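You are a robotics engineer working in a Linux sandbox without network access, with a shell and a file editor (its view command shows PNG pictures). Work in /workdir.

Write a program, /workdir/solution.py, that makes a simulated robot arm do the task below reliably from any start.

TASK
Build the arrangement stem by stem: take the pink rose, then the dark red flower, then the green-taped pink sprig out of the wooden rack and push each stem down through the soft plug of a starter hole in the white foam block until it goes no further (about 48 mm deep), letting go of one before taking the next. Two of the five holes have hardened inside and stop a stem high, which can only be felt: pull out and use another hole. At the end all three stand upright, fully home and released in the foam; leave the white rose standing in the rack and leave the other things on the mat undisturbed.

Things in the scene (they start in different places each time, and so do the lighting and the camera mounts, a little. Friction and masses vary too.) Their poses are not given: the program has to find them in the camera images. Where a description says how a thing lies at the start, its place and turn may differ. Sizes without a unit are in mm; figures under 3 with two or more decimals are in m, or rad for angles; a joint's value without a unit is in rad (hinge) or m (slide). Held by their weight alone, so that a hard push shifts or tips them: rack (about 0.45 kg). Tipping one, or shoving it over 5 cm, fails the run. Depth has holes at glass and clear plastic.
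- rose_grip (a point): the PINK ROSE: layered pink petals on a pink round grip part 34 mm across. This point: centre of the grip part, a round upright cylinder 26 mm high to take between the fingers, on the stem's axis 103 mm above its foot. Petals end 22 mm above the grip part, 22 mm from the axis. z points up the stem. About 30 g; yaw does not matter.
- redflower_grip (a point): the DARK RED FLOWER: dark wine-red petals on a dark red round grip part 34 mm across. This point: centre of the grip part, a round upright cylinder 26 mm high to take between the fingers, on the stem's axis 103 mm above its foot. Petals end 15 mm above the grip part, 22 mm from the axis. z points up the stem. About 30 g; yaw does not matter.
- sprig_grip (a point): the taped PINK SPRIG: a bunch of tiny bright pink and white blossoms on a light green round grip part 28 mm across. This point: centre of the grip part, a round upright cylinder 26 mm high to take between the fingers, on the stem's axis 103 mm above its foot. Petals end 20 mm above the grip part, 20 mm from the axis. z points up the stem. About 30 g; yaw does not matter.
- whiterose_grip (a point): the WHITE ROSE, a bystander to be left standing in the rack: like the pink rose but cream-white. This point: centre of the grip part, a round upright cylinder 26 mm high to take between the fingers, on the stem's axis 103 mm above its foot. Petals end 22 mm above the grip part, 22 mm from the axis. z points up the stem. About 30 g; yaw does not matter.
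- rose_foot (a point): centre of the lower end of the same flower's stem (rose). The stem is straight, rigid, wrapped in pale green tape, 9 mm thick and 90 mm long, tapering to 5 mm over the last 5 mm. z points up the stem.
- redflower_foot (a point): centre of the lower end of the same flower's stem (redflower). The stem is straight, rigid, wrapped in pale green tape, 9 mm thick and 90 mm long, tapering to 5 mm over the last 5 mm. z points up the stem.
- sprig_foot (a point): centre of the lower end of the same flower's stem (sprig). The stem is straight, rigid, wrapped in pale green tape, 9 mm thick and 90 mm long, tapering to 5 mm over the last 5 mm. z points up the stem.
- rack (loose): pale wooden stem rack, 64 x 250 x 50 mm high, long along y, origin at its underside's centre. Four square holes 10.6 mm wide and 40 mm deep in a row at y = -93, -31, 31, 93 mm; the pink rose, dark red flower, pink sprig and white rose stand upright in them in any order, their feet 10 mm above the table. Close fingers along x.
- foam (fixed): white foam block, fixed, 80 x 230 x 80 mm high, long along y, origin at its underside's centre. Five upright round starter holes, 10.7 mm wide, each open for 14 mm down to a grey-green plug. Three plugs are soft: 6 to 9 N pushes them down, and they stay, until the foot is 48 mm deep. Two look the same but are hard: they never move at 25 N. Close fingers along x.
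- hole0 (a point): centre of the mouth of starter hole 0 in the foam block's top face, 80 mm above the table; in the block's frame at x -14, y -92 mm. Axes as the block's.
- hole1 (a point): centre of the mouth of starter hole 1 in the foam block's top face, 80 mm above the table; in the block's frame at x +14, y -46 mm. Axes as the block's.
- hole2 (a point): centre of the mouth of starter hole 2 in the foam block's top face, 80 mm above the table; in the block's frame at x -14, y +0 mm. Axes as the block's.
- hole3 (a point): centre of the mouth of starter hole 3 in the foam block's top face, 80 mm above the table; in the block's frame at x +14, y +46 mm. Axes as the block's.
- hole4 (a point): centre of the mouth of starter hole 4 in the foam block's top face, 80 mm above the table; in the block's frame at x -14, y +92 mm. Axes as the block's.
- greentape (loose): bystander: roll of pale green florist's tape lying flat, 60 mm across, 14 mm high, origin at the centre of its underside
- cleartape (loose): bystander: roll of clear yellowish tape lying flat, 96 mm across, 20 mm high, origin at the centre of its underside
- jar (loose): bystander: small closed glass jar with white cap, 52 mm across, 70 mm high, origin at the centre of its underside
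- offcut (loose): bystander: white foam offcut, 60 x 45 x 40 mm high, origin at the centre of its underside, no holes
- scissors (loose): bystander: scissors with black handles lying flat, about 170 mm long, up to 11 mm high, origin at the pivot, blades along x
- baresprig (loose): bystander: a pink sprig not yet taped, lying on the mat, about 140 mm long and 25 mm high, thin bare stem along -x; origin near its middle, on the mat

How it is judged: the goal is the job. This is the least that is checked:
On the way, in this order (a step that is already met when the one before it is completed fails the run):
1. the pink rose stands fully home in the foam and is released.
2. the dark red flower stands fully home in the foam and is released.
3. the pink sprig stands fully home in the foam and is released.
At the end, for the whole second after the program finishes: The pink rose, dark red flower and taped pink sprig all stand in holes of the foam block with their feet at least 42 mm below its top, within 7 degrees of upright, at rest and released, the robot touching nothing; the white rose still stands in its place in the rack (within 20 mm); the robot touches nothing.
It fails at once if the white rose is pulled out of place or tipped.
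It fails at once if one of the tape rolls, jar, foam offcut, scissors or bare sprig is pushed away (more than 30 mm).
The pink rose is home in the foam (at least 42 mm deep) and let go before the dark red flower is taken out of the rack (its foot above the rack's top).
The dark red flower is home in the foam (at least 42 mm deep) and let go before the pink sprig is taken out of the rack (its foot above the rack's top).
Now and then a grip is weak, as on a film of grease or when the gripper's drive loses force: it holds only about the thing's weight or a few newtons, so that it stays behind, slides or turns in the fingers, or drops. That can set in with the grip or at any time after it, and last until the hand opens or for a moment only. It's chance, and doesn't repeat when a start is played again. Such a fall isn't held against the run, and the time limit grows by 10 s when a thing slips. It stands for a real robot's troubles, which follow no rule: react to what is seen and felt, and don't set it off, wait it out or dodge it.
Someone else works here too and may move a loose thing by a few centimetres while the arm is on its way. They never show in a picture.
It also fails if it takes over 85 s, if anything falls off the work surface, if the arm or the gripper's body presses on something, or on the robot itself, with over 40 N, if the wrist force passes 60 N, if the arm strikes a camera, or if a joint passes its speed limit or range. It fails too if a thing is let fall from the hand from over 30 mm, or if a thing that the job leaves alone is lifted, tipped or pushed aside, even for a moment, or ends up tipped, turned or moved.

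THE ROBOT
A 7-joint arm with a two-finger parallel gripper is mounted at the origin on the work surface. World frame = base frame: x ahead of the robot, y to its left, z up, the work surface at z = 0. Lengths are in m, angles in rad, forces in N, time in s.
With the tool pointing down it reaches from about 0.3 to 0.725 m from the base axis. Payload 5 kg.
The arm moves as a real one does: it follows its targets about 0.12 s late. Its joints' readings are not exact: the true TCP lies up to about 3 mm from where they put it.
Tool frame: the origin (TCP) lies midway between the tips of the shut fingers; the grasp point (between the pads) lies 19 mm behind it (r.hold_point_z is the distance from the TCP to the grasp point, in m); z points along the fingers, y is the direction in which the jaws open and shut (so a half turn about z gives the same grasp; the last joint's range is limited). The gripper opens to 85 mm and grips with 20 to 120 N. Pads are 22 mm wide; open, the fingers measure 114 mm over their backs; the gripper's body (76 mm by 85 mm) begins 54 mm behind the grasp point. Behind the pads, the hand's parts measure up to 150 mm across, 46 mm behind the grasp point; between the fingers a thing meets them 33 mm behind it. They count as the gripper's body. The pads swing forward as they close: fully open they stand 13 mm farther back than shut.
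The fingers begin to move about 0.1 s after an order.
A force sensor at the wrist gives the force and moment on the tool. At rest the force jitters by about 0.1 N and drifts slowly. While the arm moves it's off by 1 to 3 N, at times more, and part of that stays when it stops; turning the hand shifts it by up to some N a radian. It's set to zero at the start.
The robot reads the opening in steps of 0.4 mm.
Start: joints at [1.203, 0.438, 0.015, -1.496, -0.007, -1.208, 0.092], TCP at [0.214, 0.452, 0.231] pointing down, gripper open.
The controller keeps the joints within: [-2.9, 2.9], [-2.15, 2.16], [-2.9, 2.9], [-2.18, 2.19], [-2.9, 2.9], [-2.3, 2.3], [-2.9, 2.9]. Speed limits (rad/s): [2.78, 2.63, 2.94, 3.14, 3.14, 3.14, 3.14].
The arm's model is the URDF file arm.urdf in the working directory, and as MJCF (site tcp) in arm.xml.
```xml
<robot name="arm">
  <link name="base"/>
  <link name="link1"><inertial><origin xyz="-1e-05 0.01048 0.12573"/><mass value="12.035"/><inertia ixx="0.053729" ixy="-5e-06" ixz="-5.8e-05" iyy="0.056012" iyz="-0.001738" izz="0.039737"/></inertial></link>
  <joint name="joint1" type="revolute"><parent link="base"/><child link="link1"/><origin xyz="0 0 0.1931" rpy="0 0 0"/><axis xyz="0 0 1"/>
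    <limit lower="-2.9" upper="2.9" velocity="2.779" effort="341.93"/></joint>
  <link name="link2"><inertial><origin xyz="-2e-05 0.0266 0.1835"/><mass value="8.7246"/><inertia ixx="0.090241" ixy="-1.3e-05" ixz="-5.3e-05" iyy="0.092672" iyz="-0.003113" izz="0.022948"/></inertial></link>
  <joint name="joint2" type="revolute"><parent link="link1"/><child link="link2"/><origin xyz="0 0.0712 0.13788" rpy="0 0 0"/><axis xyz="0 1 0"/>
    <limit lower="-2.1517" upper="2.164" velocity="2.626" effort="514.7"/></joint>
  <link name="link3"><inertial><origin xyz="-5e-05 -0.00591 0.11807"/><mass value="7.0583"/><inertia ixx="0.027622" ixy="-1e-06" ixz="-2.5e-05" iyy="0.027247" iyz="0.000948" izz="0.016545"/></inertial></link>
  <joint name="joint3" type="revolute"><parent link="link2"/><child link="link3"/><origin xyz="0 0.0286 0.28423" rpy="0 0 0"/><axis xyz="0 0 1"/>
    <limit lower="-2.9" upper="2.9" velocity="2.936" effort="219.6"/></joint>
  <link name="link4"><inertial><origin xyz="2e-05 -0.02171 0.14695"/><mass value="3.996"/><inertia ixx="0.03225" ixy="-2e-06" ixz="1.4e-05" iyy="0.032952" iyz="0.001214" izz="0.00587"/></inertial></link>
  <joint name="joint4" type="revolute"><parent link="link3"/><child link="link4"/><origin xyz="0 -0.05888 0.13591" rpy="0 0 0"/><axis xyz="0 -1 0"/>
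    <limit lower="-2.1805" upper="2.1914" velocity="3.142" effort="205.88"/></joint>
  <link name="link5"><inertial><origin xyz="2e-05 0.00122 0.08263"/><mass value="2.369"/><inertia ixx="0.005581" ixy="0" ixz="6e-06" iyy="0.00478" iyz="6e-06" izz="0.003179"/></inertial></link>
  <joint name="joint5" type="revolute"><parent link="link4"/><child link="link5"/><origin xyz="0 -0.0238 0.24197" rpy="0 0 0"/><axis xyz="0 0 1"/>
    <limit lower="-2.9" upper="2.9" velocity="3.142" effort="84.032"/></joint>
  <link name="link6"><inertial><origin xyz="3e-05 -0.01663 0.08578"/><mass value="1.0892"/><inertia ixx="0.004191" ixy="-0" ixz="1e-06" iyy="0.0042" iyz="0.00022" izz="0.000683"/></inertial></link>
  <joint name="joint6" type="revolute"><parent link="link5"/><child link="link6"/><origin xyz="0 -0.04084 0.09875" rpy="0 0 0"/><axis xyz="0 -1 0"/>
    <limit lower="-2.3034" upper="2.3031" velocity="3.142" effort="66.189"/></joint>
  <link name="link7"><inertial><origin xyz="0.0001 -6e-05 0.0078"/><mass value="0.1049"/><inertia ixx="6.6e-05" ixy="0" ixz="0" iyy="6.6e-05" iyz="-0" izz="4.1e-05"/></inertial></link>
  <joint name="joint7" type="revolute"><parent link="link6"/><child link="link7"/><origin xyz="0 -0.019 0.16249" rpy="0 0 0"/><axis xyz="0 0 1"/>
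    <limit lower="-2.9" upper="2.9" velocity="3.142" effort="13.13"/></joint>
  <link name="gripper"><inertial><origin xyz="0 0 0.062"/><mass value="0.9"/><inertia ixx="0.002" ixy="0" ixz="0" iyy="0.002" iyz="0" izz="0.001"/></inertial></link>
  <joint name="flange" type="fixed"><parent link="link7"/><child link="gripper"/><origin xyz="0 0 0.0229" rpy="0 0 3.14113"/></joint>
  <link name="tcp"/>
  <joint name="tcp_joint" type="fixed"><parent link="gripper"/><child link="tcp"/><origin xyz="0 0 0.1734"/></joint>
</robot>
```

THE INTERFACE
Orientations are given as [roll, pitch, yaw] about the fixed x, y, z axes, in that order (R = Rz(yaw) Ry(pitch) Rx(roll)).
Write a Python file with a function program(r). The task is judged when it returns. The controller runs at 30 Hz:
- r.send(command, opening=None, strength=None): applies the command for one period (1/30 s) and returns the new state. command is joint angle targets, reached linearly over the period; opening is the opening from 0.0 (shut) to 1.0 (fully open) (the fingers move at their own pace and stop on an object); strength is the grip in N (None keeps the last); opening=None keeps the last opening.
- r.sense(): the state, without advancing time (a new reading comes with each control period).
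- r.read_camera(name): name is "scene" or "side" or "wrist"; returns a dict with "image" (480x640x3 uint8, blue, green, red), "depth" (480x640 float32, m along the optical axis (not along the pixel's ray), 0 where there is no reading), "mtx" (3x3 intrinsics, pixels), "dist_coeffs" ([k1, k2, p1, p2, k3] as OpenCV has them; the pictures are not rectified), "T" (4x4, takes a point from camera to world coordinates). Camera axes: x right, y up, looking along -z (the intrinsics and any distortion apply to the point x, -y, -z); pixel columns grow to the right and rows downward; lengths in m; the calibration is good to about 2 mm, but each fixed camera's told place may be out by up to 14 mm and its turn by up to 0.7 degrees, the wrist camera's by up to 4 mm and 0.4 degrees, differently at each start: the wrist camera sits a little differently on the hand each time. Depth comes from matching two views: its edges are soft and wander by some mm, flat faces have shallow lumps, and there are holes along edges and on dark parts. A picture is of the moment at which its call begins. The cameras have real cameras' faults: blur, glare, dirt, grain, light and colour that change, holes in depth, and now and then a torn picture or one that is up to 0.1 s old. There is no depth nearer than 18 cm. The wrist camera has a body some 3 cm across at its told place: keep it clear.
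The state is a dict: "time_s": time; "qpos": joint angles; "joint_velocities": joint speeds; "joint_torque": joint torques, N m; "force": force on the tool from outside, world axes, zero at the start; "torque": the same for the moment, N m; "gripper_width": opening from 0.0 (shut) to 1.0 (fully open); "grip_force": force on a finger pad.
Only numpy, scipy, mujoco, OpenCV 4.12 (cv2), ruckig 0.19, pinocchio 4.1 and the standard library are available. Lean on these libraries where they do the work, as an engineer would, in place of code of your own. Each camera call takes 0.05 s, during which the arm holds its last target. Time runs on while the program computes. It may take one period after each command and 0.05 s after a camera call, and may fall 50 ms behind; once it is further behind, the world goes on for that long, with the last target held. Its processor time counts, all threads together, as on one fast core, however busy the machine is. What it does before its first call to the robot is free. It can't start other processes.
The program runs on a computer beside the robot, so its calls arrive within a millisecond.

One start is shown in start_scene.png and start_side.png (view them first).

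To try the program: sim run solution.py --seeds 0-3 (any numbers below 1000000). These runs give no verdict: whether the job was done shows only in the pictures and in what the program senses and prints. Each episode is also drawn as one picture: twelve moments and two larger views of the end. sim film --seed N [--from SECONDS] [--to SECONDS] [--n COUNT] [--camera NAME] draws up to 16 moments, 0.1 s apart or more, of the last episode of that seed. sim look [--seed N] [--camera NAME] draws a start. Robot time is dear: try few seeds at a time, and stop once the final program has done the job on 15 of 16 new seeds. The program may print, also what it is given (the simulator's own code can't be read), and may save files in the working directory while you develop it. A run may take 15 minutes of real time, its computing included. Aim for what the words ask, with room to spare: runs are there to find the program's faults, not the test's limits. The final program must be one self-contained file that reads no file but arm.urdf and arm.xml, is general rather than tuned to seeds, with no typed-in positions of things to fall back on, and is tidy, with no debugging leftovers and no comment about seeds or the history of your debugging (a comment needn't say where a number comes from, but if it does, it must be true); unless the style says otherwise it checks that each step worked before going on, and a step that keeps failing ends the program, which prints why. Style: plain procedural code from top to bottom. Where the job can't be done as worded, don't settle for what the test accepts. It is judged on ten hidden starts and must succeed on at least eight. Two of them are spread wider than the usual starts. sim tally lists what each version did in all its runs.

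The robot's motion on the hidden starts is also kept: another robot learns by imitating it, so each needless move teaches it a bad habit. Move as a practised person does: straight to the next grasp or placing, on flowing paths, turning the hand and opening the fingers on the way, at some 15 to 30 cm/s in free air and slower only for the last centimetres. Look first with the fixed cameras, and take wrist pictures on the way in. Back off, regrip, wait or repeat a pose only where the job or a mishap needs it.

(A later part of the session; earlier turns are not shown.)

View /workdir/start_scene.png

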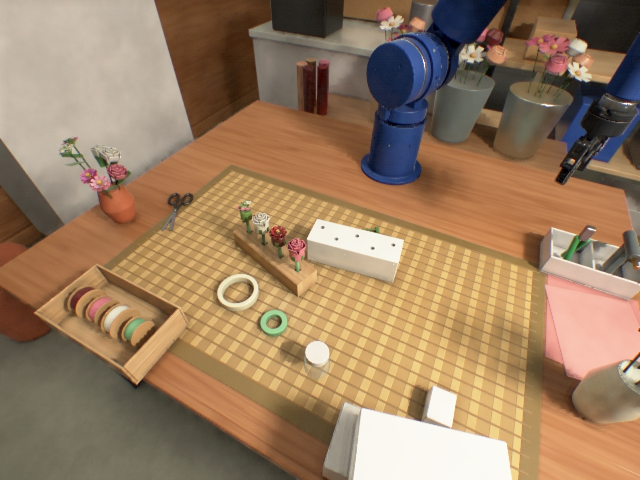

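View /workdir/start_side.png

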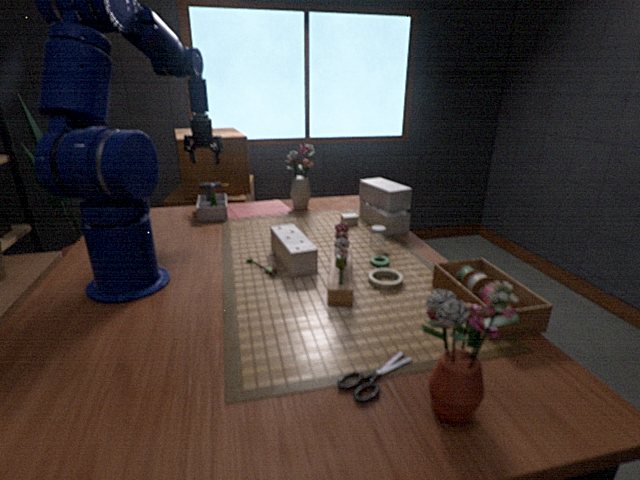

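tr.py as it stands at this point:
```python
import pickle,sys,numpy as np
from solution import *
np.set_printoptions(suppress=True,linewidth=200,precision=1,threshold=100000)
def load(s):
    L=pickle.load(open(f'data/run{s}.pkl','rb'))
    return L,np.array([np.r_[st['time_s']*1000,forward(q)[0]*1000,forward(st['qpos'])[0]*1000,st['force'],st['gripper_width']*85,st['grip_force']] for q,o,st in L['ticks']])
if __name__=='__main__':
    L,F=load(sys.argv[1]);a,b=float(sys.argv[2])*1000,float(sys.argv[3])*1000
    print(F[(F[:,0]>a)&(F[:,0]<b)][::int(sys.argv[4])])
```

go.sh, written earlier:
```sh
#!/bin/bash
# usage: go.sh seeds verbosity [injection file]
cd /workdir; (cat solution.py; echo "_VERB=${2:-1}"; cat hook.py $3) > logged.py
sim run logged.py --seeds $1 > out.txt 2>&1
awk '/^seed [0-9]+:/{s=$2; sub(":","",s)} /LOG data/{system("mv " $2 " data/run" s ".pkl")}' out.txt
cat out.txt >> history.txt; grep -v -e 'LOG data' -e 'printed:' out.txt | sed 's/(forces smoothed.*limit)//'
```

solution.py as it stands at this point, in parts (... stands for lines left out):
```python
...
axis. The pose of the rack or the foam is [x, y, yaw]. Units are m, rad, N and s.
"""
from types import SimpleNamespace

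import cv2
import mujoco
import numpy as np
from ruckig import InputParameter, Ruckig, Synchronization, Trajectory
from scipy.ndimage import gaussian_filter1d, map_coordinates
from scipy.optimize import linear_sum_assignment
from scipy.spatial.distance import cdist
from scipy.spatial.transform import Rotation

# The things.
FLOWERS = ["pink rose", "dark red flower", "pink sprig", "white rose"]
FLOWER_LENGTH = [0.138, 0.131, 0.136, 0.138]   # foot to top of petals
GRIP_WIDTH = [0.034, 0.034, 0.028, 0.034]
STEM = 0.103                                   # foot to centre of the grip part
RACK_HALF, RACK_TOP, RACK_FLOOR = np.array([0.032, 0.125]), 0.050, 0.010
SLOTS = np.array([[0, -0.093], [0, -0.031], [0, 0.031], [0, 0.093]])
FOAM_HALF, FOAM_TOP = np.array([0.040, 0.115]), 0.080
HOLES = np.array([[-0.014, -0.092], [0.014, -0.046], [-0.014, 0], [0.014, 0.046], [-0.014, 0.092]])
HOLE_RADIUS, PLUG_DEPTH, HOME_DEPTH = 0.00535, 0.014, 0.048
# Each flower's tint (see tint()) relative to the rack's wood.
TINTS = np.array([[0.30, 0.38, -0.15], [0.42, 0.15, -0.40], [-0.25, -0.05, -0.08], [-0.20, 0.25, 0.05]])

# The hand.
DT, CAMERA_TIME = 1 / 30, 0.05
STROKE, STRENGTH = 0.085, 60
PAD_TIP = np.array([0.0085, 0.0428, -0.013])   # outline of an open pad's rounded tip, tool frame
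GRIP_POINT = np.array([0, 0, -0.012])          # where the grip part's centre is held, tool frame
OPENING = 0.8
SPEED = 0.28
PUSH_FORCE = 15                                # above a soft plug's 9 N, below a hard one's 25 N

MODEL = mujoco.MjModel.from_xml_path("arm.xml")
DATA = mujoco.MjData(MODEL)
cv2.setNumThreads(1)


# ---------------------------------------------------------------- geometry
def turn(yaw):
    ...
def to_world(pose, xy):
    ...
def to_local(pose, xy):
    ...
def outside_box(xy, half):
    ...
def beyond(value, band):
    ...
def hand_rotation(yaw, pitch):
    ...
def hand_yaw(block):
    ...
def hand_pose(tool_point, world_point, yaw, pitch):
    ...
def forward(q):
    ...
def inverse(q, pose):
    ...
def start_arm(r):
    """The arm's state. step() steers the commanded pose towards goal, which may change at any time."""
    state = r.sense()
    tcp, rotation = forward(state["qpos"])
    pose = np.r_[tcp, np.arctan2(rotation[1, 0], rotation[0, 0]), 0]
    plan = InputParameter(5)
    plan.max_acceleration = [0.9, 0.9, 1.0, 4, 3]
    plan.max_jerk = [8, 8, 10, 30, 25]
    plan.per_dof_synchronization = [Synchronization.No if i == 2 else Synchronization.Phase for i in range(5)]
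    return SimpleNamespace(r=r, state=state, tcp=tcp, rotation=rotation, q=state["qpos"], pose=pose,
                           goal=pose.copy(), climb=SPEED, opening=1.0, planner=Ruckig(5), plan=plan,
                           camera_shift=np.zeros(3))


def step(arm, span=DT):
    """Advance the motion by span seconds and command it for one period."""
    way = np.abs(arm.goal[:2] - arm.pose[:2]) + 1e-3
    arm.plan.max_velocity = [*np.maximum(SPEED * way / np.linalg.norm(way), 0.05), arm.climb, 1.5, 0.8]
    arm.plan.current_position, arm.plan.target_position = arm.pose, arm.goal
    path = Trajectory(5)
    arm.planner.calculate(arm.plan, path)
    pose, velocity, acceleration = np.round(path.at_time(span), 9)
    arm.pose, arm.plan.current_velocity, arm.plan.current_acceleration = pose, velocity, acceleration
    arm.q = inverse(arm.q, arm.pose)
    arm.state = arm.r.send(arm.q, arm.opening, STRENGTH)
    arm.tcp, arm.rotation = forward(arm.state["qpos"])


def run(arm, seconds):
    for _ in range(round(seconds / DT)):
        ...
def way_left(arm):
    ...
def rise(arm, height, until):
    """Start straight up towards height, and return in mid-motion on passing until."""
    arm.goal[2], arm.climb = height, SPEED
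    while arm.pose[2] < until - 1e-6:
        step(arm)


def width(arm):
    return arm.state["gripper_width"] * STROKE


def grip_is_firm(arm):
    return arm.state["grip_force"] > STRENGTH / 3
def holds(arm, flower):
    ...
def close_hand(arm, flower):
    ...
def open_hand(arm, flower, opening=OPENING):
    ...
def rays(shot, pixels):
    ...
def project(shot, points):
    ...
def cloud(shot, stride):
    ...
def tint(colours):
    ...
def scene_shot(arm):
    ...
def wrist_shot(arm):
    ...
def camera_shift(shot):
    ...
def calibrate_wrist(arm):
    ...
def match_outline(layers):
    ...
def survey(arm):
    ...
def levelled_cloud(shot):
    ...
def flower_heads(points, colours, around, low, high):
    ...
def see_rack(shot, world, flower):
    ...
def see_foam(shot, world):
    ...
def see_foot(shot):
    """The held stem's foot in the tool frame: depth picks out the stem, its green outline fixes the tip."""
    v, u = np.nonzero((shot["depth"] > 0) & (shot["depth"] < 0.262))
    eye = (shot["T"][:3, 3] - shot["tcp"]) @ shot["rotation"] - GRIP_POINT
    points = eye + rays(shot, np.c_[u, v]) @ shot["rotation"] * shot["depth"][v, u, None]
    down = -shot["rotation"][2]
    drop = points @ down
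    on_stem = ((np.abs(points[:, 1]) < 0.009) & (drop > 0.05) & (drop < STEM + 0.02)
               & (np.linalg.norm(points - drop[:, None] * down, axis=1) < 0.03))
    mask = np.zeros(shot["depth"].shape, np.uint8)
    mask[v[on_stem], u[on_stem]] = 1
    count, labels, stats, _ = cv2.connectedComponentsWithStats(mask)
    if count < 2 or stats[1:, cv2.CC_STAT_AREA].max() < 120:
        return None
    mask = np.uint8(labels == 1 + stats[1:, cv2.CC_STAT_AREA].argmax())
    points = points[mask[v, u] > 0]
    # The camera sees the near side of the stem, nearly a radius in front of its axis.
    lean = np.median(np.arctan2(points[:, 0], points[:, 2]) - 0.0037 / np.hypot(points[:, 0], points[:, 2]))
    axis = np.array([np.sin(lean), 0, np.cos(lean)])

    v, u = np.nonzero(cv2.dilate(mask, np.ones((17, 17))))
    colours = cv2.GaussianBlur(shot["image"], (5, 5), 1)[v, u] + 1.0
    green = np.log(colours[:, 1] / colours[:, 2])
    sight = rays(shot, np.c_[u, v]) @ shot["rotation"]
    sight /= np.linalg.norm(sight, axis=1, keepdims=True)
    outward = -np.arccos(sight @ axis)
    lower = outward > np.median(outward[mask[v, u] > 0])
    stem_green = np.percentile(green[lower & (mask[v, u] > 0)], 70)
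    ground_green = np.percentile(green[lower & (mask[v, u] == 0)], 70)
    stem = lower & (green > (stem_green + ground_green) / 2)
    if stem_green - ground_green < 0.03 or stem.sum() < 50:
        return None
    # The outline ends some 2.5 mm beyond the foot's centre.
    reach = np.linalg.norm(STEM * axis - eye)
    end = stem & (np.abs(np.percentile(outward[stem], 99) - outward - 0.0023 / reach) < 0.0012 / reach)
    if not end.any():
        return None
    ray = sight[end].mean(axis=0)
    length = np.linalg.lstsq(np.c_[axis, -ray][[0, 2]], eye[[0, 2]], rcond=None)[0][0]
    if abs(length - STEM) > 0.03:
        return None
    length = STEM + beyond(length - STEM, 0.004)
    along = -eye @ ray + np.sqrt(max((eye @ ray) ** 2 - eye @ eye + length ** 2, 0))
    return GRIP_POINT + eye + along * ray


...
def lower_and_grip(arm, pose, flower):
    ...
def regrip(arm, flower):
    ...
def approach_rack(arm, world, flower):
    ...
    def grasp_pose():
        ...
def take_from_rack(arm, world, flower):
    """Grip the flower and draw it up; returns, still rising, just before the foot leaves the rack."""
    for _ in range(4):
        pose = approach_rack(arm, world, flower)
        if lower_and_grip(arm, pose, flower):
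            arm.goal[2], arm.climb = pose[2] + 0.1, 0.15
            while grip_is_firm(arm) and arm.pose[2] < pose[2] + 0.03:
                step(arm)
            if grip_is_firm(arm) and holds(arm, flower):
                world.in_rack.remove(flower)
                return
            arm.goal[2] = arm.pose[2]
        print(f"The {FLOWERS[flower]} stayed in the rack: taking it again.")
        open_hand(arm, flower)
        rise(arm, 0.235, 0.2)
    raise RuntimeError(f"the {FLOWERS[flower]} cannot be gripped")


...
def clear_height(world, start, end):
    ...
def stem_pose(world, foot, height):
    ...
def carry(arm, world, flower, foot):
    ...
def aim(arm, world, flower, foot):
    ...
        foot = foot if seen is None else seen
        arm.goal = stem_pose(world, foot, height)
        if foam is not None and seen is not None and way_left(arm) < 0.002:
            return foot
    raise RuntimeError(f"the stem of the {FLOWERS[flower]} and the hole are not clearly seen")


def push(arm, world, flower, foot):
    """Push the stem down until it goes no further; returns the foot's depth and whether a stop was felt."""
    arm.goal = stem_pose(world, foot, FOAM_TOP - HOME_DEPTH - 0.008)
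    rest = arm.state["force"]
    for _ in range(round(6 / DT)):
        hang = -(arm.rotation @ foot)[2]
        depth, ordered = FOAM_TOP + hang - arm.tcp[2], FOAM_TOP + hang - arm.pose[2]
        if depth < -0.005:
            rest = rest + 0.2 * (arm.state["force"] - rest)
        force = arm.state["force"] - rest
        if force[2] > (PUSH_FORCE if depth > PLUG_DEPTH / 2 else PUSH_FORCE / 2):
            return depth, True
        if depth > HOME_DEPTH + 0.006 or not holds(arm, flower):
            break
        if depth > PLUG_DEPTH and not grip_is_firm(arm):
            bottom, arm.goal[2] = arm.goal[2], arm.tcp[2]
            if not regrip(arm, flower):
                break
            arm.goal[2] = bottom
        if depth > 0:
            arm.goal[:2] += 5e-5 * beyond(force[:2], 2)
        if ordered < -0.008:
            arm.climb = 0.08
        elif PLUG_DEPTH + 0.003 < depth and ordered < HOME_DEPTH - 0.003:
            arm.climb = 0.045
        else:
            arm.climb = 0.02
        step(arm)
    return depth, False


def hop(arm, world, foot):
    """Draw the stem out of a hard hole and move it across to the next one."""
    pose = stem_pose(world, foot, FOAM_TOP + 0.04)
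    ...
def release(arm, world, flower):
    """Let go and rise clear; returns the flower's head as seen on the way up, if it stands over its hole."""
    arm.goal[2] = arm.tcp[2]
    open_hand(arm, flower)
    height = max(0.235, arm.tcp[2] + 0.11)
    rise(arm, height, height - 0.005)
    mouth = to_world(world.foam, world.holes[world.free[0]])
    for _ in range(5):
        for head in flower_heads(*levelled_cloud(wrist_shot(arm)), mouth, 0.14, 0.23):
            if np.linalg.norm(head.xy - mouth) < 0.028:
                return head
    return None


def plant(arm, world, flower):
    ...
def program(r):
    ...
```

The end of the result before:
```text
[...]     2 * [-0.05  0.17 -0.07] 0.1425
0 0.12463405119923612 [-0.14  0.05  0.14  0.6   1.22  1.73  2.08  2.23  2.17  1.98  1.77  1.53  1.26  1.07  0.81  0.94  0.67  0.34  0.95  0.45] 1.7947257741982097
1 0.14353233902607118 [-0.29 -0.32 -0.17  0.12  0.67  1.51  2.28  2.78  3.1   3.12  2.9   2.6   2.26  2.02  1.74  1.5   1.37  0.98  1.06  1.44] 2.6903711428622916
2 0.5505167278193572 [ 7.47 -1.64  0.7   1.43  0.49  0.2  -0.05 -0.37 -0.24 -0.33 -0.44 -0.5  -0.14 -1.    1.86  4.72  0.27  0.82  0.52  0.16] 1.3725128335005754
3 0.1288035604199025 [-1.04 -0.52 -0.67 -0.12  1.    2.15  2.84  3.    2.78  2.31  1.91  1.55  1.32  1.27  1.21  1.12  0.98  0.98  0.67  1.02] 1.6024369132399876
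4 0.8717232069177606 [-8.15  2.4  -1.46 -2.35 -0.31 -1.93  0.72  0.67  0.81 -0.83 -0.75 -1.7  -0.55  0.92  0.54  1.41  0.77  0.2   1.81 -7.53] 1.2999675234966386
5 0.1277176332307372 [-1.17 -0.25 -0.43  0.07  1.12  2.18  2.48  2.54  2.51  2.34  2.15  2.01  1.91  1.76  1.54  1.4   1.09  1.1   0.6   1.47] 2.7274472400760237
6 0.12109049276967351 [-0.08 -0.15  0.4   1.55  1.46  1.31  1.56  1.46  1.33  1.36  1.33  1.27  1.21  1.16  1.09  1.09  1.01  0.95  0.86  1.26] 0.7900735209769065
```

```bash
cd /workdir; cat > ed1.py <<'E'
s=open('solution.py').read()
def rep(a,b):
    global s
    assert s.count(a)==1,a
    s=s.replace(a,b)
rep("[[0.30, 0.38, -0.15], [0.42, 0.15, -0.40], [-0.25, -0.05, -0.08], [-0.20, 0.25, 0.05]]","[[0.37, 0.39, -0.20], [0.47, 0.16, -0.33], [-0.08, 0.12, -0.08], [-0.18, 0.24, 0.01]]")
rep("SPEED = 0.28\n","SPEED = 0.28\nSTICTION, STICTION_TIME = 0.0022, 0.4          # a joint's lag when it breaks away, and how soon it fades\n")
rep("camera_shift=np.zeros(3))","friction=np.zeros(7), absorbed=np.zeros(7), camera_shift=np.zeros(3))")
rep("""    arm.plan.max_velocity = [*np.maximum(SPEED * way / np.linalg.norm(way), 0.05), arm.climb, 1.5, 0.8]
""","""    climb = max(arm.climb, 0.75 * abs(arm.plan.current_velocity[2]))     # a lower limit is eased in
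    arm.plan.max_velocity = [*np.maximum(SPEED * way / np.linalg.norm(way), 0.05), climb, 1.5, 0.8]
""") if 0 else None
rep("from ruckig import InputParameter","from ruckig import ControlInterface, InputParameter")
rep('''def step(arm, span=DT):
    """Advance the motion by span seconds and command it for one period."""
''','''def step(arm, span=DT, sink=None):
    """Advance the motion by span seconds and command it for one period; sink is a speed to go down at instead."""
    vertical = ControlInterface.Position if sink is None else ControlInterface.Velocity
    arm.plan.per_dof_control_interface = [vertical if i == 2 else ControlInterface.Position for i in range(5)]
    arm.plan.target_velocity = [0, 0, -(sink or 0), 0, 0]
''')
rep("""    arm.q = inverse(arm.q, arm.pose)
    arm.state = arm.r.send(arm.q, arm.opening, STRENGTH)
""","""    q = inverse(arm.q, arm.pose)
    # A joint that reverses sticks briefly, which would jerk a stem sideways in its hole: lead it a little.
    arm.friction = np.clip(arm.friction + (q - arm.q) / 0.001, -1, 1)
    arm.absorbed += (arm.friction - arm.absorbed) * span / STICTION_TIME
    arm.q = q
    arm.state = arm.r.send(q + STICTION * (arm.friction - arm.absorbed), arm.opening, STRENGTH)
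""")
rep('''def width(arm):''','''def halt(arm):
    """Stop going down at once, giving up the distance by which the arm lags its target."""
    arm.pose[2] = arm.goal[2] = arm.tcp[2]
    arm.plan.current_velocity = arm.plan.current_acceleration = np.zeros(5)


def width(arm):''')
a=s.index("def push(");b=s.index("def hop(")
s=s[:a]+'''def push(arm, world, flower, foot):
    """Push the stem down until it goes no further; returns the foot's depth and whether a stop was felt."""
    rest, stopped = arm.state["force"], False
    for _ in range(round(8 / DT)):
        hang = -(arm.rotation @ foot)[2]
        depth, ordered = FOAM_TOP + hang - arm.tcp[2], FOAM_TOP + hang - arm.pose[2]
        if depth < -0.008:
            rest = rest + 0.2 * (arm.state["force"] - rest)
        force = arm.state["force"] - rest
        stopped = force[2] > (PUSH_FORCE if depth > PLUG_DEPTH / 2 else PUSH_FORCE / 2)
        if stopped or depth > HOME_DEPTH + 0.006 or not holds(arm, flower):
            break
        if depth > PLUG_DEPTH and not grip_is_firm(arm):
            halt(arm)
            if not regrip(arm, flower):
                break
        if depth > 0:
            arm.goal[:2] += 5e-5 * beyond(force[:2], 2)
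        # Slow down wherever the foot may meet something hard: the rim, the plug and the bottom.
        if depth < PLUG_DEPTH + 0.002:
            speed = np.interp(ordered, [-0.016, -0.006, PLUG_DEPTH - 0.005, PLUG_DEPTH - 0.003], [0.1, 0.03, 0.03, 0.012])
        else:
            speed = np.interp(ordered, [HOME_DEPTH - 0.009, HOME_DEPTH - 0.005], [0.05, 0.01])
        step(arm, sink=speed)
    halt(arm)
    return depth, stopped


'''+s[b:]
rep('''    arm.goal[2] = arm.tcp[2]
    open_hand(arm, flower)''','''    open_hand(arm, flower)''')
open('solution.py','w').write(s)
E
python ed1.py; ./go.sh 6-11 1
cat > t6.py <<'E'
import pickle,glob,time,sys
src=open('solution.py').read().replace("    if abs(length - STEM) > 0.03:","    LL.append(round((length-STEM)*1000,1))\n    if abs(length - STEM) > 0.03:")
exec(src)
for f in sorted(glob.glob('data/run*.pkl')):
    LL=[];L=pickle.load(open(f,'rb'))
    for n,t0,t1,a,o in L['calls']:
        if n=='see_foot':see_foot(*a)
    print(f,np.array(LL),[(n,round(t0,1)) for n,t0,t1,a,o in L['calls'] if o is None and a])
E
python t6.py
```

```text
seed 6: ran (39.48 s, 0.37 s of it while the program computed)
  peaks : {'wrist_N': 18.52, 'joint_speed': 0.29}
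      0.4 survey foam=[ 0.4525  0.2075 -0.0873] rack=[ 0.5325 -0.2775  0.3491] slot_of=[1 3 0 2]
      5.0 approach_rack [ 0.5372 -0.2956  0.101  -1.2392  0.    ]
     10.2 aim [0.0012 0.0002 0.091 ]
     12.8 push 0.0477 True
     13.7 release xy=[0.4432 0.3113] top=0.1668 tint=[0.4992 0.0417 1.553 ]
     16.4 approach_rack [ 0.4963 -0.1774  0.101  -1.2392  0.    ]
     20.2 aim [-0.0008 -0.0004  0.091 ]
     21.8 push 0.0150 True
     22.7 aim [-0.001  -0.0009  0.0908]
     25.5 push 0.0489 True
     26.4 release xy=[0.4389 0.2183] top=0.1606 tint=[ 0.5238 -0.1153  1.4923]
     29.4 approach_rack [ 0.554  -0.3516  0.101  -1.2392  0.    ]
     34.1 aim [0.0021 0.001  0.091 ]
     36.9 push 0.0488 True
     37.8 release xy=[0.463  0.1707] top=0.1647 tint=[ 0.0954 -0.112   1.7303]
seed 7: ran (36.77 s, 0.3 s of it while the program computed)
  peaks : {'wrist_N': 19.44, 'joint_speed': 0.4}
      0.3 survey foam=[ 0.5325  0.1775 -0.1745] rack=[ 0.6225 -0.1225  0.5236] slot_of=[3 2 0 1]
      3.8 approach_rack [ 0.578  -0.0414  0.101  -1.0297  0.    ]
      7.4 aim [0.0021 0.0001 0.0898]
     10.3 push 0.0481 True
     11.2 release xy=[0.538  0.2679] top=0.1654 tint=[0.4174 0.0787 1.3945]
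     13.5 approach_rack [ 0.61   -0.0954  0.101  -1.0123  0.    ]
     16.9 aim [0.0006 0.0001 0.089 ]
     18.3 push 0.0132 True
     19.2 aim [ 0.0004 -0.0007  0.0883]
     21.8 push 0.0466 True
     22.7 release xy=[0.5182 0.181 ] top=0.1598 tint=[ 0.4133 -0.0872  1.346 ]
     25.1 approach_rack [ 0.6736 -0.2024  0.101  -1.0123  0.    ]
     29.1 aim [-0.0003  0.0008  0.091 ]
     30.6 push 0.0144 True
     31.5 aim [-0.0007  0.      0.0893]
     34.2 push 0.0469 True
     35.1 release xy=[0.5067 0.0854] top=0.1634 tint=[ 0.0116 -0.1096  1.5604]
seed 8: ran (41.17 s, 0.55 s of it while the program computed)
  peaks : {'wrist_N': 20.19, 'joint_speed': 0.3}
      0.5 survey foam=[0.5075 0.2675 0.1745] rack=[ 0.4775 -0.2925 -0.4363] slot_of=[0 3 2 1]
      5.1 approach_rack [ 0.4328 -0.373   0.101  -2.0246  0.    ]
     11.2 aim [0.0011 0.0001 0.091 ]
     12.5 push 0.0132 True
     13.4 aim [0.0012 0.0006 0.091 ]
     14.7 push 0.0132 True
     15.6 aim [0.001  0.0002 0.0901]
     18.1 push 0.0464 True
     19.0 release xy=[0.4776 0.2703] top=0.1671 tint=[0.4647 0.0496 1.4735]
     21.6 approach_rack [ 0.5154 -0.2078  0.101  -2.042   0.    ]
     25.4 aim [ 0.     -0.0004  0.0892]
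     28.2 push 0.0477 True
     29.1 release xy=[0.5151 0.2261] top=0.1608 tint=[ 0.5386 -0.0995  1.4164]
     31.8 approach_rack [ 0.4881 -0.2607  0.101  -2.042   0.    ]
     35.9 aim [ 0.0025 -0.0011  0.0881]
     38.5 push 0.0465 True
     39.5 release xy=[0.4984 0.1767] top=0.1647 tint=[ 0.1284 -0.1583  1.6309]
seed 9: ran (35.74 s, 0.49 s of it while the program computed)
  peaks : {'wrist_N': 19.11, 'joint_speed': 0.38}
      0.5 survey foam=[0.5825 0.1725 0.1745] rack=[ 0.6275 -0.1575  0.3491] slot_of=[1 3 0 2]
      4.7 approach_rack [ 0.6501 -0.1774  0.101  -1.2392  0.    ]
      9.4 aim [0.0022 0.0006 0.0904]
     10.8 push 0.0138 True
     11.7 aim [0.0025 0.0005 0.0879]
     14.1 push 0.0453 True
     15.0 release xy=[0.6012 0.225 ] top=0.1670 tint=[0.4823 0.0327 1.5118]
     16.8 approach_rack [ 0.6091 -0.0623  0.101  -1.2392  0.    ]
     19.9 aim [-0.0004 -0.0002  0.091 ]
     22.8 push 0.0492 True
     23.8 release xy=[0.5778 0.1746] top=0.1608 tint=[ 0.5284 -0.0919  1.4293]
     26.2 approach_rack [ 0.6676 -0.2386  0.101  -1.2392  0.    ]
     30.3 aim [0.001  0.0004 0.0899]
     33.1 push 0.0476 True
     34.0 release xy=[0.6171 0.1309] top=0.1646 tint=[ 0.1042 -0.0911  1.679 ]
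seed 10: ran (32.67 s, 0.29 s of it while the program computed)
  peaks : {'wrist_N': 20.64, 'joint_speed': 0.24}
      0.3 survey foam=[ 0.5275  0.1425 -0.2618] rack=[ 0.5225 -0.1875 -0.0873] slot_of=[3 2 0 1]
      4.1 approach_rack [ 0.5396 -0.0938  0.101  -1.6755  0.    ]
      7.9 aim [0.0012 0.0003 0.0902]
     10.6 push 0.0480 True
     11.5 release xy=[0.5329 0.2306] top=0.1664 tint=[0.5098 0.0374 1.5491]
     13.4 approach_rack [ 0.5317 -0.1575  0.101  -1.6581  0.    ]
     16.9 aim [0.001  0.0009 0.0908]
     19.8 push 0.0489 True
     20.7 release xy=[0.551  0.1782] top=0.1598 tint=[ 0.5857 -0.1368  1.4699]
     23.2 approach_rack [ 0.5181 -0.2806  0.101  -1.6755  0.    ]
     27.4 aim [ 0.0017 -0.0001  0.0891]
     30.1 push 0.0477 True
     31.0 release xy=[0.5157 0.1421] top=0.1638 tint=[ 0.1048 -0.1638  1.7011]
seed 11: ran (23.48 s, 0.4 s of it while the program computed)
  peaks : {'wrist_N': 35.46, 'joint_speed': 0.3}
      0.5 survey foam=[ 0.6325  0.1225 -0.2618] rack=[ 0.5375 -0.1325  0.    ] slot_of=[2 3 1 0]
      4.3 approach_rack [ 0.5384 -0.0876  0.101  -1.5882  0.    ]
    The pink rose stayed in the rack: taking it again.
      6.5 approach_rack [ 0.536  -0.0882  0.101  -1.5708  0.    ]
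     11.1 aim [ 0.0057 -0.0002  0.0908]
     13.3 push 0.0415 True
     14.4 aim [ 0.0053 -0.      0.0908]
     15.3 push 0.0070 True
     15.9 aim [ 0.0054 -0.      0.0908]
     16.9 push 0.0071 True
     17.7 aim [ 0.0054 -0.0001  0.0908]
     18.7 push 0.0069 True
     19.2 aim [ 0.006  -0.0003  0.0908]
     20.2 push 0.0069 True
     20.8 aim [ 0.0051 -0.0002  0.0909]
     21.8 push 0.0069 True
    Stopping: no hole.
seed 6 drawn, picture: /workdir/pics/film_20_6.png
seed 7 drawn, picture: /workdir/pics/film_20_7.png
seed 8 drawn, picture: /workdir/pics/film_20_8.png
seed 9 drawn, picture: /workdir/pics/film_20_9.png
seed 10 drawn, picture: /workdir/pics/film_20_10.png
seed 11 drawn, picture: /workdir/pics/film_20_11.png
6 run
data/run10.pkl [-5.8 -4.7 -4.2 -6.9 -5.9] []
data/run11.pkl [-0.4  2.4  1.8  2.4  1.   3.9  0.3] [('see_foot', 15.7), ('see_foot', 15.8), ('see_foot', 15.8), ('see_foot', 19.0), ('see_foot', 19.1), ('see_foot', 20.6), ('see_foot', 20.6), ('see_foot', 20.7)]
data/run3.pkl [-5.8 -1.1 -6.7 -1.4 -4.7 -1.6] []
data/run4.pkl [-4.4 -5.4 -4.6 -3.8 -6.6 -7.4] []
data/run5.pkl [-4.1 -4.5 -5.4 -7.9 -6.5 -4.4 -3.2] []
data/run6.pkl [-5.  -2.6 -2.  -4.2 -3.7] []
data/run7.pkl [-4.7 -5.2 -6.  -6.7 -2.3 -5.7] []
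data/run8.pkl [-5.1  4.3 -3.2 -3.7 -3.6 -4.8 -5.7 -9.2 -6.8] []
data/run9.pkl [-5.5 -4.5 -7.1 -2.6 -5. ] []
```

```bash
cd /workdir; python tr.py 11 5.1 8.6 2; python tr.py 11 11.4 15.5 2; sim film --seed 11 --from 6.3 --to 15.3 --n 12 --camera wrist
```

View /workdir/pics/film_20_11.png

```text
[[5133.3  538.4  -87.5  100.8  537.4  -87.6  101.    -0.7    4.2   -0.1   67.9    0. ]
 [5200.   538.4  -87.5  100.9  538.   -87.7  100.9   -0.     4.     0.1   59.8    0. ]
 [5266.7  538.4  -87.5  100.9  538.2  -87.7  100.9   -0.1    3.7    0.1   50.1    0. ]
 [5333.3  538.4  -87.5  100.9  538.3  -87.7  100.9   -0.3    3.8   -0.    40.     0. ]
 [5400.   538.4  -87.5  100.9  538.4  -87.8  101.     0.1    4.     7.8   32.2   58.8]
 [5466.7  538.4  -87.5  102.4  538.4  -87.8  100.9    0.     3.9    7.6   32.2   58.8]
 [5533.3  540.   -87.7  107.8  538.4  -87.8  100.9    0.1    3.9    7.6   32.2   58.8]
 [5600.   539.7  -87.9  115.   538.3  -87.7  101.    -0.8    3.8    1.    32.2   59.4]
 [5666.7  539.5  -88.   124.4  536.7  -87.6  103.3    0.7    3.6   -3.1   33.4   10.3]
 [5733.3  539.3  -88.1  133.6  535.5  -87.4  110.7   -1.5    2.7   -1.    33.8    1.6]
 [5800.   539.1  -88.1  139.9  537.3  -87.4  121.9   -0.4    2.3   -0.6   37.3    0. ]
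 [5866.7  539.   -88.1  142.   539.7  -87.6  133.3    0.2    3.1    1.8   47.     0. ]
 [5933.3  538.9  -88.   139.9  541.4  -87.4  141.3    0.6    4.     1.6   56.7    0. ]
 [6000.   538.2  -87.9  138.1  541.8  -87.2  143.7   -0.6    4.     0.7   66.4    0. ]
 [6066.7  538.9  -87.9  143.   541.8  -87.   143.7   -0.4    4.     0.1   67.9    0. ]
 [6133.3  538.8  -88.   149.5  540.2  -86.9  143.7    0.4    3.7    0.1   67.9    0. ]
 [6200.   538.8  -88.1  160.5  537.   -86.6  144.2   -0.5    4.1   -0.6   67.9    0. ]
 [6266.7  538.7  -88.2  175.6  535.1  -86.4  148.6   -0.2    3.8   -1.9   67.9    0. ]
 [6333.3  538.6  -88.1  192.9  534.8  -86.6  159.     0.4    2.1   -2.3   67.9    0. ]
 [6400.   538.6  -88.   214.6  535.4  -86.7  174.3   -0.4    3.6   -1.3   67.9    0. ]
 [6516.7  538.5  -88.   225.8  538.6  -86.9  205.4    0.     4.     0.1   67.9    0. ]
 [6583.3  538.3  -88.1  232.5  539.3  -87.   217.6   -0.3    4.7    1.2   67.9    0. ]
 [6650.   538.1  -88.1  234.9  538.7  -86.8  226.    -0.1    4.5    0.6   67.9    0. ]
 [6716.7  537.3  -88.1  230.3  538.8  -86.8  231.2    0.4    4.3    0.1   67.9    0. ]
 [6783.3  537.1  -88.1  223.3  539.   -86.8  232.1   -0.1    4.1   -0.8   67.9    0. ]
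 [6850.   536.9  -88.   213.3  538.2  -87.   231.3   -1.1    4.2    0.8   67.9    0. ]
 [6916.7  536.8  -88.   201.7  539.4  -87.3  226.2    1.4    2.9    2.5   67.9    0. ]
 [6983.3  536.7  -87.9  190.   538.6  -87.3  216.4    1.     3.3    0.8   67.9    0. ]
 [7050.   536.6  -87.9  178.3  537.5  -87.3  204.5   -0.5    4.1    0.1   67.9    0. ]
 [7116.7  536.5  -87.8  166.5  537.1  -87.3  192.2   -0.8    4.1   -0.4   67.9    0. ]
 [7183.3  536.4  -87.8  154.7  537.   -87.4  180.1   -1.9    3.7    0.4   67.9    0. ]
 [7250.   536.3  -87.8  142.8  537.   -87.5  168.2    0.5    4.4    0.2   67.9    0. ]
 [7316.7  536.2  -88.   131.   537.1  -87.5  156.4   -1.5    2.7   -0.3   67.9    0. ]
 [7383.3  536.1  -88.1  119.2  537.1  -87.6  144.6   -0.6    4.7   -1.6   67.9    0. ]
 [7450.   536.   -88.3  109.   537.1  -87.7  132.8   -1.1    4.     0.3   67.9    0. ]
 [7516.7  535.8  -88.4  102.8  536.7  -87.8  121.5   -2.     4.5   -0.8   67.9    0. ]
 [7583.3  535.7  -88.5  100.8  535.9  -87.8  111.9   -1.1    4.6   -1.4   67.9    0. ]
 [7650.   535.7  -88.5  100.7  535.4  -87.8  105.3   -0.1    4.3   -0.5   67.9    0. ]
 [7716.7  535.8  -88.4  100.8  535.3  -87.8  102.4   -0.4    4.3   -0.2   67.9    0. ]
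 [7783.3  535.8  -88.4  100.8  536.   -87.8  102.     0.2    3.7    0.6   59.8    0. ]
 [7850.   535.8  -88.4  100.8  536.5  -87.5  101.9   -0.1    3.9    0.1   50.1    0. ]
 [7916.7  535.8  -88.3  100.9  536.7  -87.4  101.9   -0.3    4.    -0.3   40.     0. ]
 [7983.3  535.9  -88.3  100.9  536.8  -87.7  102.     0.9    4.7    7.2   32.2   58.8]
 [8050.   535.9  -88.3  102.4  536.6  -88.5  102.     0.4    4.6    5.7   32.2   58.9]
 [8116.7  537.5  -88.5  107.8  536.5  -88.9  102.     0.4    5.2    5.3   32.2   58.9]
 [8183.3  537.2  -88.6  114.9  536.5  -89.   102.1   -0.2    5.1    3.8   32.2   59. ]
 [8250.   537.   -88.7  124.4  534.3  -88.8  103.7    1.1    3.8   -2.    32.2   59.6]
 [8316.7  536.8  -88.8  134.1  532.   -88.5  110.1    0.     3.3   -1.2   32.2   59.7]
 [8383.3  536.6  -88.9  144.3  533.4  -88.5  121.    -0.4    3.     0.4   32.2   59.7]
 [8450.   536.5  -89.   157.5  534.6  -88.5  132.8   -1.9    3.9   -1.1   32.2   59.7]
 [8516.7  536.4  -89.1  174.5  534.7  -88.5  144.8    0.3    3.    -2.    32.2   59.7]
 [8583.3  536.3  -88.9  192.9  534.   -88.3  158.5   -0.7    3.6   -2.1   32.2   59.7]]
[[11416.7   645.5   227.2   186.1   646.1   227.7   199.7    -1.3     3.5    -0.5    31.8    59.6]
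 [11483.3   645.5   227.2   179.8   645.7   227.5   194.1    -0.5     4.5    -0.6    31.8    59.6]
 [11550.    645.6   227.2   174.9   646.1   227.7   189.1    -0.2     3.9    -0.6    31.8    59.6]
 [11616.7   645.6   227.2   172.5   646.2   227.8   183.6     0.2     4.     -0.3    31.8    59.6]
 [11683.3   645.7   227.3   170.6   645.8   227.7   178.2     0.8     3.5    -1.     31.8    59.6]
 [11750.    645.7   227.3   168.7   645.7   227.6   173.9     1.4     3.6     0.1    31.8    59.6]
 [11816.7   645.7   227.3   166.8   645.9   227.7   170.9     1.1     2.9     0.4    31.8    59.7]
 [11883.3   645.8   227.3   164.9   646.    227.7   168.6     0.2     3.1     0.3    31.8    59.7]
 [11950.    645.8   227.4   163.    646.    227.7   166.6     0.2     3.6     0.3    31.8    59.7]
 [12016.7   645.8   227.4   161.1   646.    227.7   164.7     0.6     3.6     0.7    31.8    59.7]
 [12083.3   645.8   227.4   159.5   646.1   227.6   163.     -0.4     3.6     6.6    31.8    60.2]
 [12150.    645.8   227.4   158.6   646.1   227.6   161.4    -0.6     3.7     6.7    31.8    60.3]
 [12216.7   645.9   227.4   157.9   646.1   227.6   159.9    -0.6     3.4     6.     31.8    60.3]
 [12283.3   645.9   227.4   157.1   646.1   227.6   158.9    -0.7     3.2     6.     31.8    60.3]
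 [12350.    645.9   227.4   156.3   646.1   227.6   158.1    -0.7     3.3     6.     31.8    60.3]
 [12416.7   645.9   227.4   155.5   646.2   227.6   157.4    -0.8     3.4     5.9    31.8    60.3]
 [12483.3   645.9   227.5   154.8   646.2   227.6   156.7    -1.      3.5     5.9    31.8    60.3]
 [12550.    645.9   227.5   154.    646.2   227.6   155.9    -1.3     3.4     6.1    31.8    60.3]
 [12616.7   645.9   227.5   153.2   646.2   227.6   155.1    -1.1     3.3     5.8    31.8    60.3]
 [12683.3   645.9   227.5   152.3   646.2   227.6   154.3    -1.      3.3     5.4    31.8    60.3]
 [12750.    645.9   227.5   150.1   646.2   227.6   153.5    -1.2     3.6     5.7    31.8    60.3]
 [12816.7   645.9   227.5   146.8   646.4   227.6   152.3    -1.3     3.6     6.7    31.8    60.3]
 [12883.3   645.9   227.5   143.5   646.6   227.7   150.2    -1.1     3.7     7.2    31.8    60.4]
 [12950.    645.9   227.5   140.2   646.5   227.6   147.1    -1.5     3.3     6.9    31.8    60.4]
 [13016.7   645.9   227.5   136.9   646.4   227.8   143.7    -0.3     2.7     7.4    31.8    60.4]
 [13083.3   645.9   227.5   133.5   646.5   227.8   140.2    -1.      2.8     7.1    31.8    60.4]
 [13150.    645.9   227.5   130.2   646.4   227.8   136.9    -0.4     2.8     7.1    31.8    60.4]
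 [13216.7   645.9   227.5   127.5   646.4   227.8   133.5    -0.3     3.      7.5    31.8    60.4]
 [13283.3   645.9   227.5   126.5   646.4   227.8   130.4    -0.2     2.9     6.7    31.8    60.4]
 [13350.    647.    227.8   133.7   646.8   227.9   129.2    -2.8     3.3    40.7    31.8    63.8]
 [13416.7   646.8   227.7   134.6   646.8   227.9   129.1    -2.5     3.2    34.4    31.8    63.4]
 [13483.3   646.7   227.5   139.6   646.8   227.9   129.1    -2.9     2.8    32.5    31.8    63.2]
 [13550.    646.7   227.3   149.2   646.2   227.7   129.7     1.4     2.6     3.5    31.8    60. ]
 [13616.7   646.7   227.    162.9   645.1   227.2   132.5    10.1     1.     -6.3    31.8    59.8]
 [13683.3   646.7   226.7   178.4   644.8   227.2   140.8    11.6     0.1    -5.9    31.8    59.8]
 [13750.    646.5   226.9   192.7   644.9   227.5   154.3     7.9     1.1    -3.6    31.8    60.1]
 [13816.7   646.8   226.7   203.3   645.3   227.9   170.2     2.9     3.4    -0.7    31.8    60.1]
 [13883.3   648.1   224.    207.6   645.5   228.2   184.9     1.9     3.7     0.8    31.8    60.4]
 [13950.    650.2   217.8   210.8   646.9   228.2   195.4     0.7     4.3     0.3    31.8    60.4]
 [14016.7   652.3   208.1   210.8   648.4   225.4   201.1     0.5     6.      1.9    31.8    60.4]
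 [14083.3   654.2   197.    210.8   650.    218.3   202.9    -1.2     5.6    -0.5    31.8    60.4]
 [14150.    656.2   187.    210.8   653.3   207.9   205.3    -0.7     4.     -1.4    31.8    60.4]
 [14216.7   658.4   180.1   210.8   656.1   195.5   207.7    -0.1     3.3    -0.6    31.8    60.4]
 [14283.3   659.7   176.8   209.5   657.9   183.9   209.6     0.1     3.7    -0.2    31.8    60.4]
 [14400.    660.3   176.2   209.8   658.9   172.9   210.4     0.1     2.8    -0.4    31.8    60.4]
 [14466.7   660.4   175.3   207.1   660.1   172.7   211.9    -0.3     4.4     0.1    31.8    60.4]
 [14533.3   660.5   174.8   202.5   660.7   172.9   212.4     0.2     3.7     0.     31.8    60.4]
 [14600.    660.5   174.8   196.2   660.7   173.    211.4     0.1     3.6     1.     31.8    60.4]
 [14666.7   660.4   175.    189.8   662.2   174.2   206.5     0.4     4.1     1.2    31.8    60.4]
 [14733.3   660.4   175.1   183.3   661.2   175.    198.2    -0.7     5.5    -0.6    31.8    60.4]
 [14800.    660.4   175.2   177.3   659.7   175.5   189.3    -0.1     4.5    -0.3    31.8    60.4]
 [14866.7   660.4   175.2   173.7   659.1   175.9   181.7    -0.3     5.8    -0.4    31.8    60.4]
 [14933.3   660.4   175.3   171.7   658.9   176.1   176.      1.7     4.4     0.5    31.8    60.4]
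 [15000.    660.4   175.3   169.8   659.5   175.8   172.8     0.4     3.4     3.     31.8    60.6]
 [15066.7   660.4   175.3   167.9   660.    175.9   171.      0.4     3.6     0.2    31.8    60.6]
 [15133.3   660.4   175.3   166.    660.3   176.    169.5     0.1     3.3     0.5    31.8    60.4]
 [15200.    660.4   175.3   164.    660.4   176.    167.9    -0.4     3.6    -0.1    31.8    60.4]
 [15266.7   660.5   175.3   162.1   660.4   176.    165.9    -0.4     3.3     0.2    31.8    60.4]
 [15333.3   660.5   175.3   160.2   660.5   175.9   164.     -1.1     3.6    20.9    31.8    62.6]
 [15400.    661.3   175.4   168.1   660.8   176.    163.5    -2.6     3.5    30.1    31.8    63.6]
 [15466.7   661.2   175.3   170.9   660.9   176.    163.5    -2.4     3.4    27.9    31.8    63.5]]
picture: /workdir/pics/part_0_11.png
```

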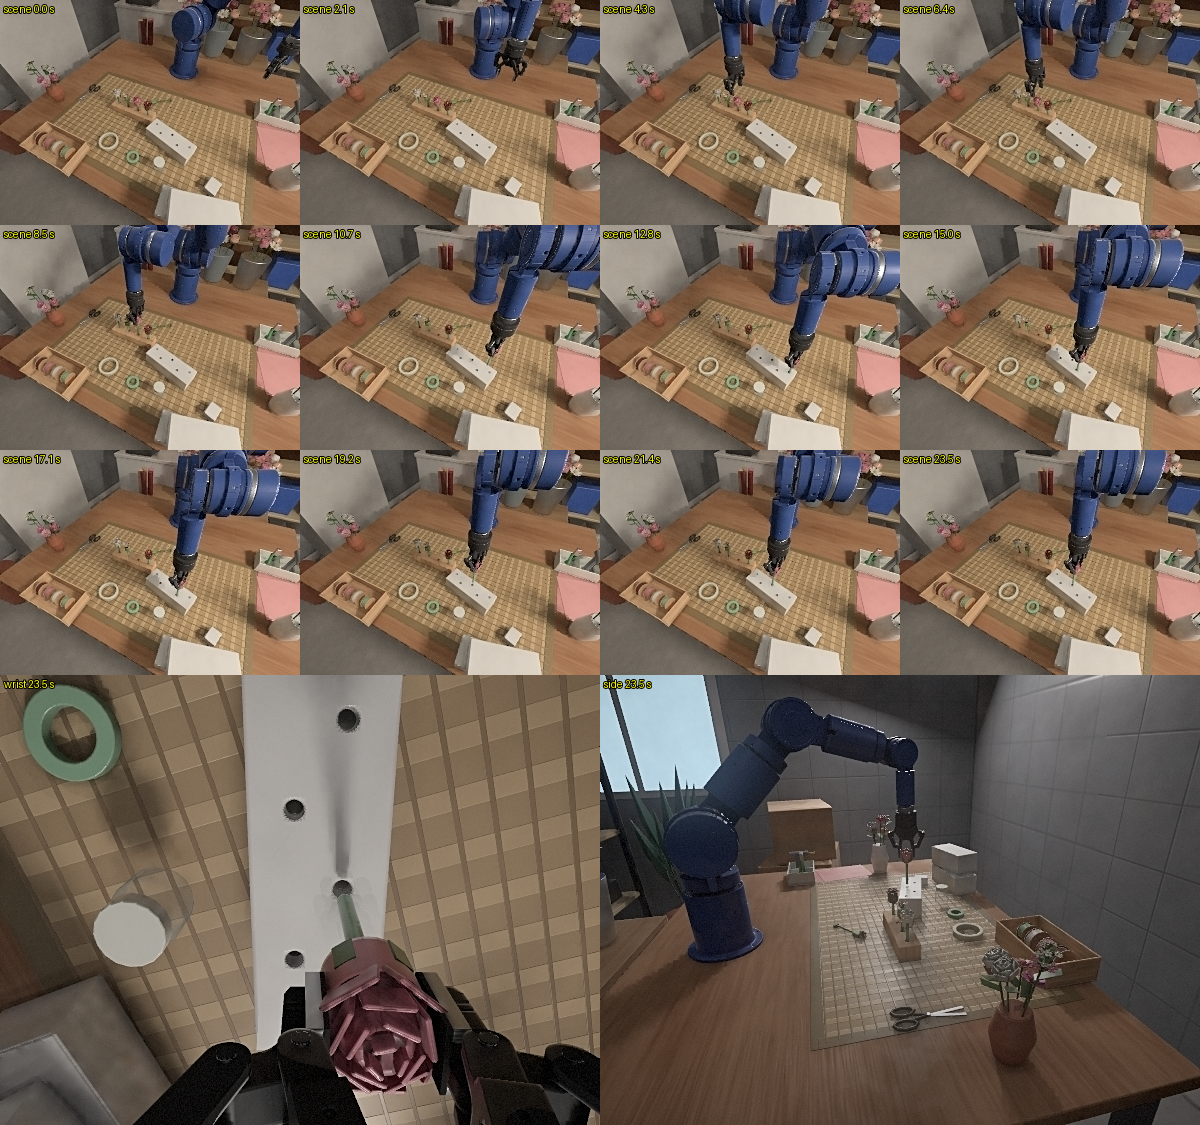

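```bash
cd /workdir; cat > t7.py <<'E'
from tr import *
L,F=load(11)
k=(F[:,0]>8000)&(F[:,0]<11500)&((F[:,11]<58)|(np.diff(F[:,10],prepend=0)!=0));print(F[k])
for s in range(3,12):
    L,F=load(s);o=[]
    for n,t0,t1,a,r in L['calls']:
        if n=='lower_and_grip':
            k=(F[:,0]>=t1*1000)&(F[:,0]<t1*1000+560);o.append(np.linalg.norm(F[k,4:6]-F[k,4:6][0],axis=1).max())
    print(s,np.array(o))
# servo identification
from scipy.optimize import least_squares
np.set_printoptions(precision=4)
L,F=load(4);t=F[:,0]/1000;qc=np.array([x[0] for x in L['ticks']]);q=np.array([x[2]['qpos'] for x in L['ticks']])
tc=np.c_[t-1/30+1e-4,t].ravel();qcc=np.stack([np.r_[qc[:1],qc[:-1]],qc],1).reshape(-1,7)
h=1/240;T=np.arange(.5,24,h)
for j in(0,1,3,5):
    def sim(p):
        d,tf,kp,kd,ki,fr=p;c=np.interp(T-d,tc,qcc[:,j]).tolist();x=f=c[0];v=I=0;o=[]
        for ci in c:
            fv=(ci-f)/tf;f+=fv*h;e=f-x;I+=e*h
            v+=h*(kp*e+kd*(fv-v)+ki*I);v=0 if abs(v)<fr*h else v-fr*h*(1 if v>0 else -1);x+=v*h;o.append(x)
        k=(t>1)&(t<23.9);return np.interp(t[k],T,o)-q[k,j]
    r=least_squares(sim,[.06,.06,200,20,400,.5],x_scale=[.01,.01,50,5,100,.1],bounds=([0,.006,0,0,0,0],[.2,.2,5000,200,1e5,50]),diff_step=1e-3);print(j,r.x,r.fun.std())
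E
python t7.py
```

```text
[[8783.3  539.6  -83.2  243.   535.2  -88.4  212.3   -0.9    3.7    1.9   32.6   31. ]
 [8816.7  541.7  -80.4  247.3  535.9  -88.4  221.4   -1.     3.3    1.4   33.4   10.1]
 [8850.   544.1  -76.6  250.5  536.9  -88.3  229.8   -0.7    2.5    2.4   33.8    3.7]
 [8883.3  546.8  -71.8  253.8  538.4  -87.5  237.3    0.1    1.4    1.9   33.8    2.7]
 [8916.7  549.4  -66.1  256.   540.4  -86.   243.6   -1.2    1.9    2.    33.8    2.5]
 [8950.   552.   -59.3  257.2  542.8  -83.6  249.    -1.4    1.7    0.3   32.6   33.3]
 [8983.3  554.6  -51.6  257.7  545.6  -80.   253.9   -0.7    2.5   -0.5   31.8   59.4]]
3 [5.4 4.3 4.3]
4 [3.  3.6 3.8]
5 [3.6 3.5 4.5]
6 [3.2 2.3 2.5]
7 [2.1 2.1 2.7]
8 [3.7 2.  2. ]
9 [4.2 2.2 3.1]
10 [3.4 3.2 3.2]
11 [3.  4.9]
0 [   0.118     0.0143  478.5959   76.7339 2464.3912    0.9998] 0.0021261473167684384
1 [  0.0804   0.0662 346.9346  22.5055 903.06     1.9239] 0.002993719957164153
3 [  0.0407   0.0959 383.4567  20.3386 866.9094   1.2392] 0.0016942328133972802
5 [   0.0393    0.0913 1424.0882   36.299  1809.3012    6.0552] 0.0026011595016804828
```

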